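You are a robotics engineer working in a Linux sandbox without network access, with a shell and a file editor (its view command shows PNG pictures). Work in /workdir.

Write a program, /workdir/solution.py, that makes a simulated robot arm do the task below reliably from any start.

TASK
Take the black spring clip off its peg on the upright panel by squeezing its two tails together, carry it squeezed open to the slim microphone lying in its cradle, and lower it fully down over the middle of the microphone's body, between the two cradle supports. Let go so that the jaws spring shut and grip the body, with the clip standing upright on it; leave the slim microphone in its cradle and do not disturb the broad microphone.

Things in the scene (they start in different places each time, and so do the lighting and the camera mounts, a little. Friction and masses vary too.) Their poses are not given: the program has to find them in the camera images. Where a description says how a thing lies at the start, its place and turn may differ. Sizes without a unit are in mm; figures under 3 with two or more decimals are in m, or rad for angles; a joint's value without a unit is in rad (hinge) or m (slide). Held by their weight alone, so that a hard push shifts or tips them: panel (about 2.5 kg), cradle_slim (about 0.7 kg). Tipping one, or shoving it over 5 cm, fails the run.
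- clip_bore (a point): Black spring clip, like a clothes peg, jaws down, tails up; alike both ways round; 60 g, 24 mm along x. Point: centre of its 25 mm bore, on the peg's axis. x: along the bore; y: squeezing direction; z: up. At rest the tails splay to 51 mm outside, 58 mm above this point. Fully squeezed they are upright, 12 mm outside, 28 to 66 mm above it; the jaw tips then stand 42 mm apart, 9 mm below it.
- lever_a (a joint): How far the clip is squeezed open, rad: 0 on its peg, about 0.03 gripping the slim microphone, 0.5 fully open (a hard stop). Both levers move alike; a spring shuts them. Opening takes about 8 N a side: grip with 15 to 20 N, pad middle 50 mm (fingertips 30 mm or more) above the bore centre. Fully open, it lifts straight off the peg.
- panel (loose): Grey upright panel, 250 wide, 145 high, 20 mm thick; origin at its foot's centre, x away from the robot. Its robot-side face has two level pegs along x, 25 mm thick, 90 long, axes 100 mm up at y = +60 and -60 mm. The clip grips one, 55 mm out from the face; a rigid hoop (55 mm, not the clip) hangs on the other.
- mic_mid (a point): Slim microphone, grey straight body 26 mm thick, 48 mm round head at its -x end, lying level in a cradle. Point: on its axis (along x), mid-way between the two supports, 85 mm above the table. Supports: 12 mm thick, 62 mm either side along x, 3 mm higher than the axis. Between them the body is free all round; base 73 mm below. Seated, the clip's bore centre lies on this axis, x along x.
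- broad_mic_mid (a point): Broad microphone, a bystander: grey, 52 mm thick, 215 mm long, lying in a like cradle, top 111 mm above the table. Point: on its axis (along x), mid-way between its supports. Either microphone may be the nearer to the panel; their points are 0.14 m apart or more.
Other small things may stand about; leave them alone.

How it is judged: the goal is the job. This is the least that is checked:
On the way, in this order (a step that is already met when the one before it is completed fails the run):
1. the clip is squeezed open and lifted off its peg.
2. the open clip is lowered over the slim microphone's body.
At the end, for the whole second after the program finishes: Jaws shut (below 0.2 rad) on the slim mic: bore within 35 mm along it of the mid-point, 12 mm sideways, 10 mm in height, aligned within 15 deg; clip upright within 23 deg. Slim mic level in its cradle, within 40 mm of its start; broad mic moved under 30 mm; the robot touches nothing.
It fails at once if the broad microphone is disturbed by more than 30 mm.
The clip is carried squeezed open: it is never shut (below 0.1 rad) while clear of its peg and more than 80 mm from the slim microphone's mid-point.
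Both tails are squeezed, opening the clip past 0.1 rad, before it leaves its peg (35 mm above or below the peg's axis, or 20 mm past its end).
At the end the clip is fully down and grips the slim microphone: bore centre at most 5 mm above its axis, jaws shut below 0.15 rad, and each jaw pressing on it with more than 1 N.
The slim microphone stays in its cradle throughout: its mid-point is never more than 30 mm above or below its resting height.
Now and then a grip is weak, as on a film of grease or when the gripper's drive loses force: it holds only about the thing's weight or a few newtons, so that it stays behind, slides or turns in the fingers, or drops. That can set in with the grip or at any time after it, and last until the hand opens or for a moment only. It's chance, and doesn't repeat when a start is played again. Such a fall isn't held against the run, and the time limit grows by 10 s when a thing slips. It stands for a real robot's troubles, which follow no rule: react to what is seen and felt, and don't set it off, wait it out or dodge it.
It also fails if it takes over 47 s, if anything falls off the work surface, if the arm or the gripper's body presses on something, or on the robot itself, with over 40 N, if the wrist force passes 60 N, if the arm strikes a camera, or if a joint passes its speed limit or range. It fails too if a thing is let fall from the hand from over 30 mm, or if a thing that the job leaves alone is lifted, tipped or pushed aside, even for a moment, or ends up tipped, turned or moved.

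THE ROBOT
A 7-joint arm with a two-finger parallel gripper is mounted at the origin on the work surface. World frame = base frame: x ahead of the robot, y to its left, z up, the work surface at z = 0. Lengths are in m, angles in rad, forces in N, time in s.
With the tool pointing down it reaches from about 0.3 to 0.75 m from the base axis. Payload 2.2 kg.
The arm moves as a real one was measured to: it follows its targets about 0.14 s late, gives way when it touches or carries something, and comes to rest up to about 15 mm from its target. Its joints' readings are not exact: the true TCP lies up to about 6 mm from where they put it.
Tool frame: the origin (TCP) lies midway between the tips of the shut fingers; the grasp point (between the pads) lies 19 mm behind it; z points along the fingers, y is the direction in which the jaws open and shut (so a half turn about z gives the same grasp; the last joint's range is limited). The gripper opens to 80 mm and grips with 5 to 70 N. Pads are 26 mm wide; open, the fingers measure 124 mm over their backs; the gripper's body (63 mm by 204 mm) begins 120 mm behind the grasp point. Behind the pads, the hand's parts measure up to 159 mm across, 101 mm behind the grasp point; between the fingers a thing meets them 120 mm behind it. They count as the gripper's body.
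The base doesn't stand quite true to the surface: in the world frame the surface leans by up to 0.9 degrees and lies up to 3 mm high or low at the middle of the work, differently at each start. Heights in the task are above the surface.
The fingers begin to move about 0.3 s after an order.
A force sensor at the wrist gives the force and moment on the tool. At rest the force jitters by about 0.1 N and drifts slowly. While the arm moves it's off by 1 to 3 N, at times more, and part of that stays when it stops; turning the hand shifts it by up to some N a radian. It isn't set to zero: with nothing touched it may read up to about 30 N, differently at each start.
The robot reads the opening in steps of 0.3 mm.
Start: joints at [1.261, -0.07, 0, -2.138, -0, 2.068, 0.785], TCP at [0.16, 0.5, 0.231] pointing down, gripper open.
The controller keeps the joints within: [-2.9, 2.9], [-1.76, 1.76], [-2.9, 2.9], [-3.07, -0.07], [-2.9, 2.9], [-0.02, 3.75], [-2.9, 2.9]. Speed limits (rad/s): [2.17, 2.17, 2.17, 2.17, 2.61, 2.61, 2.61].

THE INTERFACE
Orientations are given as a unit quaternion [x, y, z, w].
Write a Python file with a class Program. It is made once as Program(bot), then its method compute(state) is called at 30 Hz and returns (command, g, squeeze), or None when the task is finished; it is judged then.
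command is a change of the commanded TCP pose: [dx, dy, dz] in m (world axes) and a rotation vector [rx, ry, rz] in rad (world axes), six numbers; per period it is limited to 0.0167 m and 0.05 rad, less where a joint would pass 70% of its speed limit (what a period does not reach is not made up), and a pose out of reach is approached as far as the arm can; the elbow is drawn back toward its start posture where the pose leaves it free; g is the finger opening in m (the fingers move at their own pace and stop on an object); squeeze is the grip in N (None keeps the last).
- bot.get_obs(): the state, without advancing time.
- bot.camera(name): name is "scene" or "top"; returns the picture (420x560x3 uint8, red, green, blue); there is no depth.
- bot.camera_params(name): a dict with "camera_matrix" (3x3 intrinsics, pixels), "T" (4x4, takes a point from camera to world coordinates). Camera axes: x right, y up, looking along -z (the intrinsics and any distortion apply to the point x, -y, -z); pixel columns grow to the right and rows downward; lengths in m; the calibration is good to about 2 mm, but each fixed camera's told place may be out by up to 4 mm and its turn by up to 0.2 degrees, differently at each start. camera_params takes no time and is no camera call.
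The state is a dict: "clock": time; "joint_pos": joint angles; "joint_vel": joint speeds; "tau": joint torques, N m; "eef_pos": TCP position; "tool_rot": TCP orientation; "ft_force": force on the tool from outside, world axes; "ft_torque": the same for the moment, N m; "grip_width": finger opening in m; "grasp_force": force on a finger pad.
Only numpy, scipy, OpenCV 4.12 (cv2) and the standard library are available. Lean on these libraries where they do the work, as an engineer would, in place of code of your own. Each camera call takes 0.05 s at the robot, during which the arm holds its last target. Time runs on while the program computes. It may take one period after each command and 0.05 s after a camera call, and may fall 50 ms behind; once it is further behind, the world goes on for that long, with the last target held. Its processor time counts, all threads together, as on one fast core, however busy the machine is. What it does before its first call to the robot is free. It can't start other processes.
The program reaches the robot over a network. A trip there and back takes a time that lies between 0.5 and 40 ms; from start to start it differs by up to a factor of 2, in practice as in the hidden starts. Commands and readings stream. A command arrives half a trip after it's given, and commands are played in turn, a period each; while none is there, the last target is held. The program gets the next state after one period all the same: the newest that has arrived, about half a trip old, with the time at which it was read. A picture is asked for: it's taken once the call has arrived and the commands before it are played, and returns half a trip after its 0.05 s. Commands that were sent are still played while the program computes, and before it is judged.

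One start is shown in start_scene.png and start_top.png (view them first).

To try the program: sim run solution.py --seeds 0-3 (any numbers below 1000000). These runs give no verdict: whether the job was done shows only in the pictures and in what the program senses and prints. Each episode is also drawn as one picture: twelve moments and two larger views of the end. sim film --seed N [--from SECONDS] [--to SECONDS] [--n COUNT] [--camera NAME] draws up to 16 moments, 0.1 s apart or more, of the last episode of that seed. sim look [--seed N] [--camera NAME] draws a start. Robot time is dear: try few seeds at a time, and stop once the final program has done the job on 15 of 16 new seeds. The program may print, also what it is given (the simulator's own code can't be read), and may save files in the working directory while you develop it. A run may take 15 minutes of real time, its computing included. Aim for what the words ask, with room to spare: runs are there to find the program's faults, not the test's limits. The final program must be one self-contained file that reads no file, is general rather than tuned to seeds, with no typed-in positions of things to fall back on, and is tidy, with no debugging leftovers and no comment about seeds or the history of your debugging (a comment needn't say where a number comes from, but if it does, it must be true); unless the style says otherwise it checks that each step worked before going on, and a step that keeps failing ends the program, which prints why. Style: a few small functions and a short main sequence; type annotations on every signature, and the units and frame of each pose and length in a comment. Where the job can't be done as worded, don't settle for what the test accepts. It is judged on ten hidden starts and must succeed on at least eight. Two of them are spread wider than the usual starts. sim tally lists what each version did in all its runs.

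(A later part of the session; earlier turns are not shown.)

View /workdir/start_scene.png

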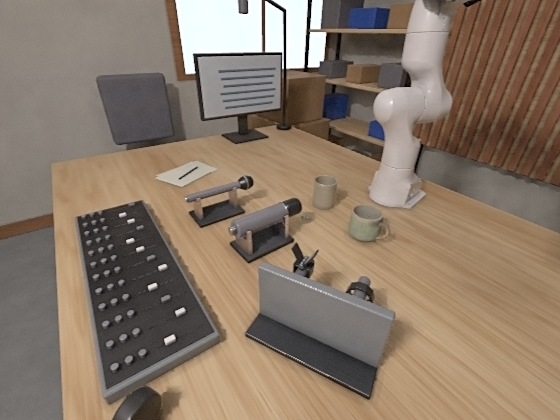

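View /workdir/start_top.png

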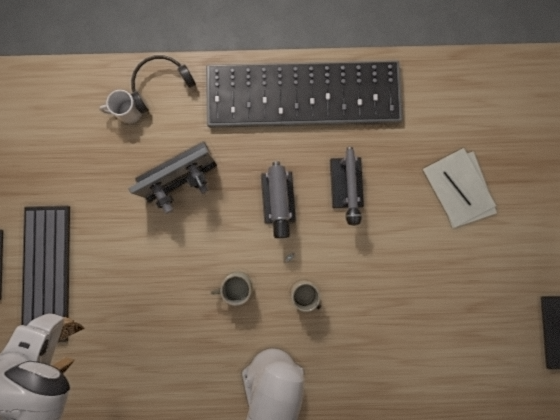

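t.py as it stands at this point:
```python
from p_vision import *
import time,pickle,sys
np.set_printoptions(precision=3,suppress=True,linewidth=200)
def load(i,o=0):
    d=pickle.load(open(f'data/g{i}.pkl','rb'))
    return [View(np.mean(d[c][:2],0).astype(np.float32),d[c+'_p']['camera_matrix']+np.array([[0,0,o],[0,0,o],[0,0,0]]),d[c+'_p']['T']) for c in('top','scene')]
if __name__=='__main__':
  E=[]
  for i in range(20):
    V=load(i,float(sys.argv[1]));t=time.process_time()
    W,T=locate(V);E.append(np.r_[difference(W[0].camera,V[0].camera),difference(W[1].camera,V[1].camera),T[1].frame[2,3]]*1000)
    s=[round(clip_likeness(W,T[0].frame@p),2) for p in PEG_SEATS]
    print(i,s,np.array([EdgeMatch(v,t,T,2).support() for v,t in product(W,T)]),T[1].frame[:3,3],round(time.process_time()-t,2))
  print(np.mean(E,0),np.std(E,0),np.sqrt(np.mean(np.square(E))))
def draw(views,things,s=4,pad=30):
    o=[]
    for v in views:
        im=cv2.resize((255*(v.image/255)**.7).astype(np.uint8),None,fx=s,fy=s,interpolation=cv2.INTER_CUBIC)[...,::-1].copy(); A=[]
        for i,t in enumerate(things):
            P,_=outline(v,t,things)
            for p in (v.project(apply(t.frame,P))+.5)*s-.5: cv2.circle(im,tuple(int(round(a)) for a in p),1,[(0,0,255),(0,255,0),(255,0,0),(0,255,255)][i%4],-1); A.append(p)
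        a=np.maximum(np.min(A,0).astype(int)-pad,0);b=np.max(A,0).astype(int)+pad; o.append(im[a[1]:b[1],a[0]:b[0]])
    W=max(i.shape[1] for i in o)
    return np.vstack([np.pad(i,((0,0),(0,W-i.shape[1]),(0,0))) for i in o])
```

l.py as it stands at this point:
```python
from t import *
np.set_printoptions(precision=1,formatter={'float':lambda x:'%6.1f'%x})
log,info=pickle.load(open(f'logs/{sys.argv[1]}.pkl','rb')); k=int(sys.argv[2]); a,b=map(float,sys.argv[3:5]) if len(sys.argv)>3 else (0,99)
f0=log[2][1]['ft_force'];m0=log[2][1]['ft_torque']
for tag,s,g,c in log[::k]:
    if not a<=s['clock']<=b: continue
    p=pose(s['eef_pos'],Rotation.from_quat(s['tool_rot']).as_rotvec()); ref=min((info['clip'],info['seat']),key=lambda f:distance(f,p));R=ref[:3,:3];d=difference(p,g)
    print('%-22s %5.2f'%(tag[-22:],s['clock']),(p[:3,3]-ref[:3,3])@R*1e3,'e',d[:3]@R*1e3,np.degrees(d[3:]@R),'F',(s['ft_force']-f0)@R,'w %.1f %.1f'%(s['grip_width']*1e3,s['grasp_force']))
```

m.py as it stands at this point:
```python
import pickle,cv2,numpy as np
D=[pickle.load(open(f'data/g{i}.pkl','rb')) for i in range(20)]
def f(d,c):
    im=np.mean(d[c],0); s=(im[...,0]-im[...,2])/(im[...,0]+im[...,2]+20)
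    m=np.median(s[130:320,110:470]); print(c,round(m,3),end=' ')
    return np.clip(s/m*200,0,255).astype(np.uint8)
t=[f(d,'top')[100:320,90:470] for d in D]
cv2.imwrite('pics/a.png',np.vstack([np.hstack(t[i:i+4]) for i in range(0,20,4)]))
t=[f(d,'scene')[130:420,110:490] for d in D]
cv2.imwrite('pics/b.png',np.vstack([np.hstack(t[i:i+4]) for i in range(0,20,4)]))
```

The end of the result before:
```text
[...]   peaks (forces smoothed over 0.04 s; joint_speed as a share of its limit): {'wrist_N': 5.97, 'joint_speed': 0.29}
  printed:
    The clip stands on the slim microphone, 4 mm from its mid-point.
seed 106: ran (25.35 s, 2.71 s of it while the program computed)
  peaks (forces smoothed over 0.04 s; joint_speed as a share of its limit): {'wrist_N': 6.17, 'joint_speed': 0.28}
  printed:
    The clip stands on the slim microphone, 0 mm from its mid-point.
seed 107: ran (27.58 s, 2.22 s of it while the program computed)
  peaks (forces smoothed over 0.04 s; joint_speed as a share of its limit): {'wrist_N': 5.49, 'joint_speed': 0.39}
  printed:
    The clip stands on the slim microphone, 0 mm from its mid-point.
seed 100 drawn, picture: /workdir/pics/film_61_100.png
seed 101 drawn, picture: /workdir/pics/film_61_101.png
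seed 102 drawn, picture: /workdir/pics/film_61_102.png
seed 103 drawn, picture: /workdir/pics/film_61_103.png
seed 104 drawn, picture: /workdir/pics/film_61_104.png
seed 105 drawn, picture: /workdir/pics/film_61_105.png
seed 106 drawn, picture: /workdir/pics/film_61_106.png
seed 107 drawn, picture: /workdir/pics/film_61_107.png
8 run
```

```bash
cd /workdir; sim run solution.py --seeds 108-115 | grep -v drawn; python3 - <<'E'
import cv2,glob,numpy as np
t=[]
for s in range(100,116):
    im=cv2.imread(glob.glob(f'pics/film_*_{s}.png')[0]); a=im[675+130:675+290,250:470]; b=im[675+130:675+290,600+140:600+360]
    x=cv2.resize(np.hstack([a,b]),None,fx=1.1,fy=1.1,interpolation=cv2.INTER_CUBIC); cv2.putText(x,str(s),(3,170),0,.5,(0,255,255)); t.append((255*(x/255)**.75).astype(np.uint8))
cv2.imwrite('pics/a.png',np.vstack([np.hstack(t[i:i+4]) for i in range(0,16,4)]))
E
sim tally
```

View /workdir/pics/a.png

```text
seed 108: ran (27.74 s, 2.36 s of it while the program computed)
  peaks (forces smoothed over 0.04 s; joint_speed as a share of its limit): {'wrist_N': 5.66, 'joint_speed': 0.44}
  printed:
    The clip stands on the slim microphone, 0 mm from its mid-point.
seed 109: ran (28.02 s, 2.08 s of it while the program computed)
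  peaks (forces smoothed over 0.04 s; joint_speed as a share of its limit): {'wrist_N': 5.63, 'joint_speed': 0.35}
  printed:
    The clip stands on the slim microphone, 4 mm from its mid-point.
seed 110: ran (28.37 s, 2.52 s of it while the program computed)
  peaks (forces smoothed over 0.04 s; joint_speed as a share of its limit): {'wrist_N': 6.03, 'joint_speed': 0.41}
  printed:
    The clip stands on the slim microphone, 0 mm from its mid-point.
seed 111: ran (27.22 s, 2.38 s of it while the program computed)
  peaks (forces smoothed over 0.04 s; joint_speed as a share of its limit): {'wrist_N': 5.98, 'joint_speed': 0.39}
  printed:
    The clip stands on the slim microphone, 0 mm from its mid-point.
seed 112: ran (26.15 s, 2.62 s of it while the program computed)
  peaks (forces smoothed over 0.04 s; joint_speed as a share of its limit): {'wrist_N': 5.33, 'joint_speed': 0.41}
  printed:
    The clip stands on the slim microphone, 4 mm from its mid-point.
seed 113: ran (26.32 s, 2.51 s of it while the program computed)
  peaks (forces smoothed over 0.04 s; joint_speed as a share of its limit): {'wrist_N': 4.51, 'joint_speed': 0.28}
  printed:
    The clip stands on the slim microphone, 4 mm from its mid-point.
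seed 114: ran (28.26 s, 2.66 s of it while the program computed)
  peaks (forces smoothed over 0.04 s; joint_speed as a share of its limit): {'wrist_N': 4.91, 'joint_speed': 0.37}
  printed:
    The clip stands on the slim microphone, 0 mm from its mid-point.
seed 115: ran (25.46 s, 2.52 s of it while the program computed)
  peaks (forces smoothed over 0.04 s; joint_speed as a share of its limit): {'wrist_N': 6.43, 'joint_speed': 0.32}
  printed:
    The clip stands on the slim microphone, 0 mm from its mid-point.
8 run
versions 1-3: 21 runs
version 4, probe.py: 8 runs, on seeds 0-7; peak wrist force 8 N, highest fall 0 mm, largest shift of a thing to be left alone 4 mm
version 5, probe.py: 8 runs, on seeds 20-27; peak wrist force 7 N, highest fall 0 mm, largest shift of a thing to be left alone 5 mm
version 6, fault_grip.py: 1 runs, on seeds 28; peak wrist force 6 N, highest fall 0 mm, largest shift of a thing to be left alone 4 mm
version 7, fault_carry.py: 1 runs, on seeds 29; peak wrist force 5 N, highest fall 0 mm, largest shift of a thing to be left alone 4 mm
version 8, fault_stay.py: 1 runs, on seeds 30; peak wrist force 8 N, highest fall 105 mm, largest shift of a thing to be left alone 4 mm
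version 9, probe.py: 4 runs, on seeds 31-34; peak wrist force 7 N, highest fall 0 mm, largest shift of a thing to be left alone 5 mm
version 10, fault_carry.py: 1 runs, on seeds 35; peak wrist force 6 N, highest fall 0 mm, largest shift of a thing to be left alone 2 mm
version 11, fault_left.py: 1 runs, on seeds 30; peak wrist force 7 N, highest fall 0 mm, largest shift of a thing to be left alone 4 mm
version 12, fault_reseat.py: 1 runs, on seeds 36; peak wrist force 6 N, highest fall 0 mm, largest shift of a thing to be left alone 5 mm
version 13, probe.py: 4 runs, on seeds 14,36-38; peak wrist force 7 N, highest fall 0 mm, largest shift of a thing to be left alone 4 mm
version 14, probe.py: 2 runs, on seeds 14,38; peak wrist force 7 N, highest fall 0 mm, largest shift of a thing to be left alone 2 mm
version 15, solution.py as it stands: 16 runs, on seeds 100-115; peak wrist force 7 N, highest fall 0 mm, largest shift of a thing to be left alone 5 mm
```

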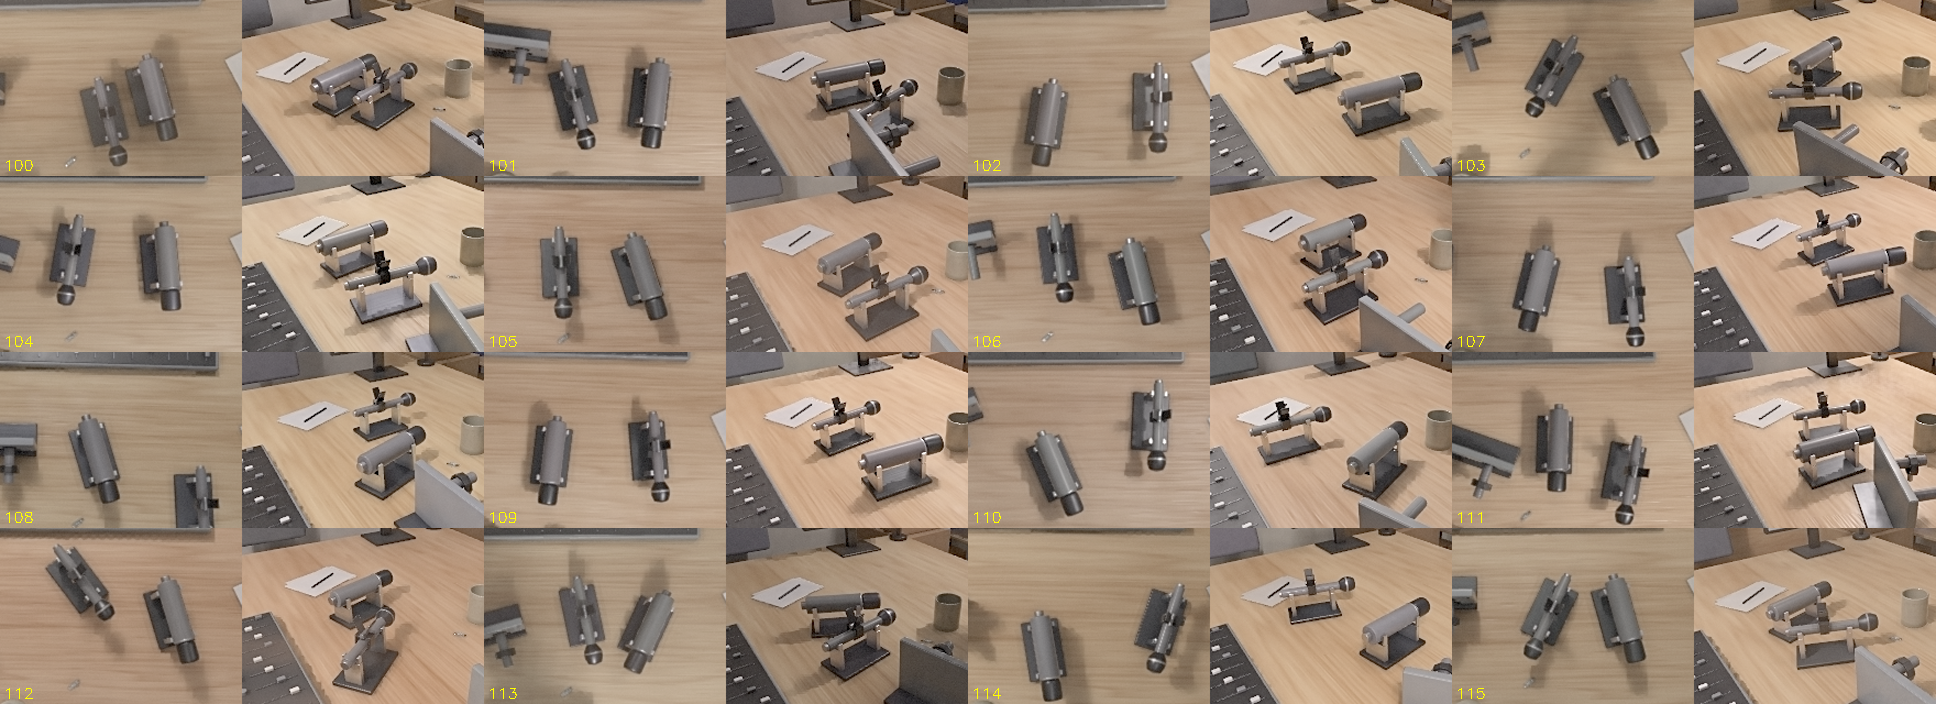

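```bash
cd /workdir; cat > v3.py <<'E'
from t import *
rows=[]
for n in (26,25,22):
    log,info=pickle.load(open(f'logs/{n}.pkl','rb')); r=[]
    for k in (0,1):
        a=info['pics'][2+k][2]; b=info['V'][k][0]; r.append(cv2.resize(np.clip(128+3*(a*np.median(b)/np.median(a)-b),0,255)[40:],None,fx=1.5,fy=1.5))
    rows.append(np.hstack(r))
cv2.imwrite('pics/a.png',np.vstack(rows)[...,::-1].astype(np.uint8))
for n in (9,10,11,12,20,21,22,24,25,26):
    log,info=pickle.load(open(f'logs/{n}.pkl','rb')); _,A=locate([View(*v) for v in info['V']]); _,B=locate([View(p[2],*v[1:]) for p,v in zip(info['pics'][2:4],info['V'])])
    print(n,*[(difference(b.frame,a.frame)[[0,1,5]]*1e3).round(1) for a,b in zip(A,B)])
E
OMP_NUM_THREADS=1 python3 v3.py; python3 l.py 26 1 6.2 8 | cut -c8-
```

View /workdir/pics/a.png

```text
9 [-0.3  0.2 -1. ] [ 0.2  0.9 -1.9] [-0.1 -0.   0.6]
10 [-0.2 -0.1  0.4] [-0.   0.1  2. ] [-0.3 -0.5 -0.5]
11 [-0.2 -0.1  0.7] [-0.2  0.2  5.3] [-0.1 -0.1  0.8]
12 [-0.  -0.1  0.1] [ 0.3  0.7 -3.3] [0.  0.3 0.2]
20 [-0.2 -0.1  0. ] [-0.2  0.8 -4.6] [ 0.   0.6 -0.2]
21 [-0.2  0.  -0.3] [0.  0.4 4.3] [-0.1  0.4 -2. ]
22 [-0.2 -0.1 -0.2] [-0.3  0.   4.9] [-0.1 -0.2  1. ]
24 [-0.4 -0.4  0.1] [ 0.2  0.6 -1.6] [-0.3 -0.3  1.6]
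25 [ 0.1  0.1 -0.2] [-0.   0.3  0.3] [ 0.   0.3 -0.8]
26 [ 0.1 -0.   0.2] [ 0.7  1.2 -1.9] [0.3 0.5 0.9]
ve               6.22 [   4.1   -0.6   69.8] e [   4.1   -0.6    8.6] [  -0.1    0.2   -0.0] F [  -0.1    0.5    0.0] w 80.1 0.0
ve               6.26 [   3.7   -0.5   68.4] e [   3.7   -0.5    9.5] [  -0.1    0.2   -0.0] F [  -0.4    0.2    0.3] w 80.1 0.0
ve               6.29 [   3.3   -0.3   66.9] e [   3.3   -0.3   10.3] [  -0.1    0.1   -0.0] F [  -0.1    0.4    0.1] w 80.1 0.0
ve               6.33 [   2.8   -0.2   65.3] e [   2.8   -0.2   10.9] [  -0.1    0.1   -0.0] F [   0.0    0.6   -0.1] w 80.1 0.0
ve               6.36 [   2.2   -0.1   63.6] e [   2.2   -0.1   11.5] [  -0.0    0.1    0.0] F [  -0.2    0.3   -0.0] w 80.1 0.0
ve               6.39 [   1.6    0.0   61.8] e [   1.6    0.0   11.9] [   0.0    0.0    0.0] F [  -0.9    0.2   -0.1] w 80.1 0.0
ve               6.42 [   0.9    0.1   60.0] e [   0.9    0.1   12.3] [   0.0   -0.0    0.0] F [  -1.0    0.3    0.5] w 80.1 0.0
ve               6.46 [   0.3    0.3   58.2] e [   0.3    0.3   12.6] [   0.1   -0.0    0.0] F [  -1.1    0.3    0.4] w 80.1 0.0
ve               6.49 [  -0.4    0.4   56.3] e [  -0.4    0.4   12.7] [   0.1   -0.1    0.0] F [  -0.7    0.7    0.2] w 80.1 0.0
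ve               6.53 [  -1.1    0.5   54.5] e [  -1.1    0.5   12.8] [   0.1   -0.1    0.0] F [  -0.1    0.3    0.1] w 80.1 0.0
ve               6.56 [  -1.8    0.6   52.7] e [  -1.8    0.6   12.7] [   0.1   -0.1    0.0] F [  -0.4    0.3    0.0] w 80.1 0.0
ve               6.59 [  -2.3    0.7   50.9] e [  -2.3    0.7   12.5] [   0.2   -0.1    0.0] F [  -0.7    0.3   -0.1] w 80.1 0.0
ve               6.62 [  -2.9    0.7   49.2] e [  -2.9    0.7   12.1] [   0.2   -0.2    0.1] F [  -0.3    0.3   -0.1] w 80.1 0.0
ve               6.66 [  -3.3    0.8   47.4] e [  -3.3    0.8   11.5] [   0.2   -0.2    0.1] F [  -0.2    0.2    0.3] w 80.1 0.0
ve               6.69 [  -3.5    0.8   45.6] e [  -3.5    0.8   10.8] [   0.2   -0.2    0.1] F [  -1.1    0.3    0.2] w 80.1 0.0
ve               6.72 [  -3.7    0.8   43.8] e [  -3.7    0.8    9.8] [   0.2   -0.2    0.1] F [  -0.7    0.1    0.4] w 80.1 0.0
ve               6.76 [  -3.8    0.8   42.1] e [  -3.8    0.8    8.6] [   0.2   -0.2    0.1] F [  -0.7    0.3    0.4] w 80.1 0.0
ve               6.79 [  -3.8    0.7   40.4] e [  -3.8    0.7    7.3] [   0.2   -0.2    0.1] F [  -0.8    0.3   -0.1] w 80.1 0.0
ve               6.83 [  -3.8    0.7   38.9] e [  -3.8    0.7    5.9] [   0.2   -0.1    0.0] F [  -0.9    0.7   -0.6] w 80.1 0.0
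ils/settle/hold  6.86 [  -3.6    0.6   37.4] e [  -3.6    0.6    4.4] [   0.1   -0.1    0.1] F [  -0.7    0.0   -0.3] w 80.1 0.0
ils/settle/hold  6.89 [  -3.4    0.6   36.1] e [  -3.4    0.6    3.1] [   0.1   -0.1    0.1] F [  -0.5   -0.3   -0.0] w 80.1 0.0
ils/settle/hold  6.92 [  -3.3    0.5   34.9] e [  -3.3    0.5    1.9] [   0.1   -0.1    0.1] F [  -0.4   -0.1   -0.2] w 80.1 0.0
ils/settle/hold  6.96 [  -3.1    0.5   33.9] e [  -3.1    0.5    0.9] [   0.1   -0.1    0.1] F [  -0.4    0.2   -0.1] w 80.1 0.0
ils/settle/hold  6.99 [  -3.0    0.5   33.0] e [  -3.0    0.5    0.0] [   0.1   -0.0    0.1] F [  -0.6    0.3   -0.5] w 80.1 0.0
ils/settle/hold  7.03 [  -3.0    0.5   32.3] e [  -3.0    0.5   -0.7] [   0.1   -0.0    0.1] F [  -0.6    0.4   -0.7] w 80.1 0.0
ils/settle/hold  7.06 [  -2.9    0.5   31.8] e [  -2.9    0.5   -1.2] [   0.1   -0.0    0.0] F [  -0.8    0.3   -0.6] w 80.1 0.0
ils/settle/hold  7.09 [  -2.9    0.5   31.5] e [  -2.9    0.5   -1.5] [   0.1    0.0    0.0] F [  -0.8    0.2   -0.4] w 80.1 0.0
ils/settle/hold  7.12 [  -2.9    0.6   31.3] e [  -2.9    0.6   -1.7] [   0.1    0.0    0.0] F [  -0.7    0.2   -0.2] w 80.1 0.0
ils/settle/hold  7.16 [  -2.9    0.6   31.3] e [  -2.9    0.6   -1.7] [   0.2    0.0    0.0] F [  -0.7    0.2   -0.2] w 80.1 0.0
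ils/settle/hold  7.19 [  -2.9    0.6   31.2] e [  -2.9    0.6   -1.8] [   0.2    0.0    0.0] F [  -0.5    0.4   -0.0] w 80.1 0.0
ils/settle/hold  7.22 [  -2.8    0.7   31.2] e [  -2.8    0.7   -1.8] [   0.2    0.0    0.0] F [  -0.5    0.3    0.1] w 80.1 0.0
ils/settle/hold  7.26 [  -2.8    0.7   31.2] e [  -2.8    0.7   -1.8] [   0.2   -0.0    0.0] F [  -0.6    0.3    0.1] w 80.1 0.0
ils/settle/hold  7.29 [  -2.7    0.7   31.2] e [  -2.7    0.7   -1.8] [   0.2   -0.0    0.0] F [  -0.7    0.4   -0.0] w 80.1 0.0
ils/settle/hold  7.33 [  -2.7    0.8   31.2] e [  -2.7    0.8   -1.8] [   0.2   -0.0    0.0] F [  -0.5    0.3   -0.1] w 80.1 0.0
ils/settle/hold  7.36 [  -2.7    0.8   31.2] e [  -2.7    0.8   -1.8] [   0.2   -0.0    0.0] F [  -0.4    0.2   -0.1] w 80.1 0.0
ils/settle/hold  7.39 [  -2.7    0.9   31.2] e [  -2.7    0.9   -1.8] [   0.3   -0.0    0.0] F [  -0.7    0.2    0.1] w 80.1 0.0
ils/settle/hold  7.42 [  -2.7    0.9   31.1] e [  -2.7    0.9   -1.9] [   0.3   -0.0    0.0] F [  -0.5    0.2    0.0] w 80.1 0.0
ils/settle/hold  7.46 [  -2.7    1.0   31.1] e [  -2.7    1.0   -1.9] [   0.3   -0.0    0.0] F [  -0.6    0.2   -0.2] w 80.1 0.0
ils/settle/hold  7.49 [  -2.6    1.0   31.1] e [  -2.6    1.0   -1.9] [   0.3   -0.0    0.0] F [  -0.3    0.3    0.0] w 80.1 0.0
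ils/settle/hold  7.53 [  -2.6    1.1   31.1] e [  -2.6    1.1   -1.9] [   0.3   -0.0    0.0] F [  -0.3    0.1   -0.0] w 80.1 0.0
ils/settle/hold  7.56 [  -2.6    1.1   31.1] e [  -2.6    1.1   -1.9] [   0.3   -0.0    0.0] F [  -0.5    0.1   -0.0] w 80.1 0.0
ils/settle/hold  7.59 [  -2.6    1.2   31.1] e [  -2.6    1.2   -1.9] [   0.3   -0.0    0.0] F [  -0.5    0.1   -0.1] w 80.1 0.0
ils/settle/hold  7.62 [  -2.5    1.2   31.2] e [  -2.5    1.2   -1.8] [   0.4   -0.0    0.0] F [  -0.5    0.3   -0.0] w 80.1 0.0
ils/settle/hold  7.66 [  -2.4    1.3   31.3] e [  -2.4    1.3   -1.7] [   0.4   -0.0    0.0] F [  -0.5    0.2   -0.3] w 80.1 0.0
ils/settle/hold  7.69 [  -2.2    1.4   31.4] e [  -2.2    1.4   -1.6] [   0.4   -0.1    0.0] F [  -0.7    0.2   -0.2] w 80.1 0.0
ils/settle/hold  7.72 [  -2.0    1.4   31.6] e [  -2.0    1.4   -1.4] [   0.4   -0.1    0.0] F [  -0.6    0.2   -0.2] w 80.1 0.0
ils/settle/hold  7.76 [  -1.8    1.5   31.8] e [  -1.8    1.5   -1.2] [   0.4   -0.1    0.0] F [  -0.5    0.2   -0.1] w 80.1 0.0
ils/settle/hold  7.79 [  -1.5    1.5   32.0] e [  -1.5    1.5   -1.0] [   0.4   -0.1    0.0] F [  -0.4    0.3   -0.1] w 80.1 0.0
ils/settle/hold  7.83 [  -1.3    1.6   32.2] e [  -1.3    1.6   -0.8] [   0.4   -0.2    0.0] F [  -0.4    0.3    0.0] w 80.1 0.0
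ils/settle/hold  7.86 [  -1.0    1.6   32.4] e [  -1.0    1.6   -0.6] [   0.4   -0.2    0.0] F [  -0.7    0.3   -0.2] w 80.1 0.0
eeze_tails/hold  7.89 [  -0.8    1.7   32.6] e [  -0.8    1.7   -0.4] [   0.5   -0.2    0.0] F [  -0.3    0.1   -0.2] w 80.1 0.0
eeze_tails/hold  7.92 [  -0.6    1.7   32.7] e [  -0.6    1.7   -0.3] [   0.5   -0.2    0.1] F [  -0.5    0.0   -0.5] w 80.1 0.0
eeze_tails/hold  7.96 [  -0.4    1.7   32.9] e [  -0.4    1.7   -0.1] [   0.5   -0.3    0.1] F [  -0.4    0.1   -0.5] w 80.1 0.0
eeze_tails/hold  7.99 [  -0.2    1.8   33.0] e [  -0.2    1.8    0.0] [   0.5   -0.3    0.1] F [  -0.5    0.0   -0.4] w 80.1 0.0
```

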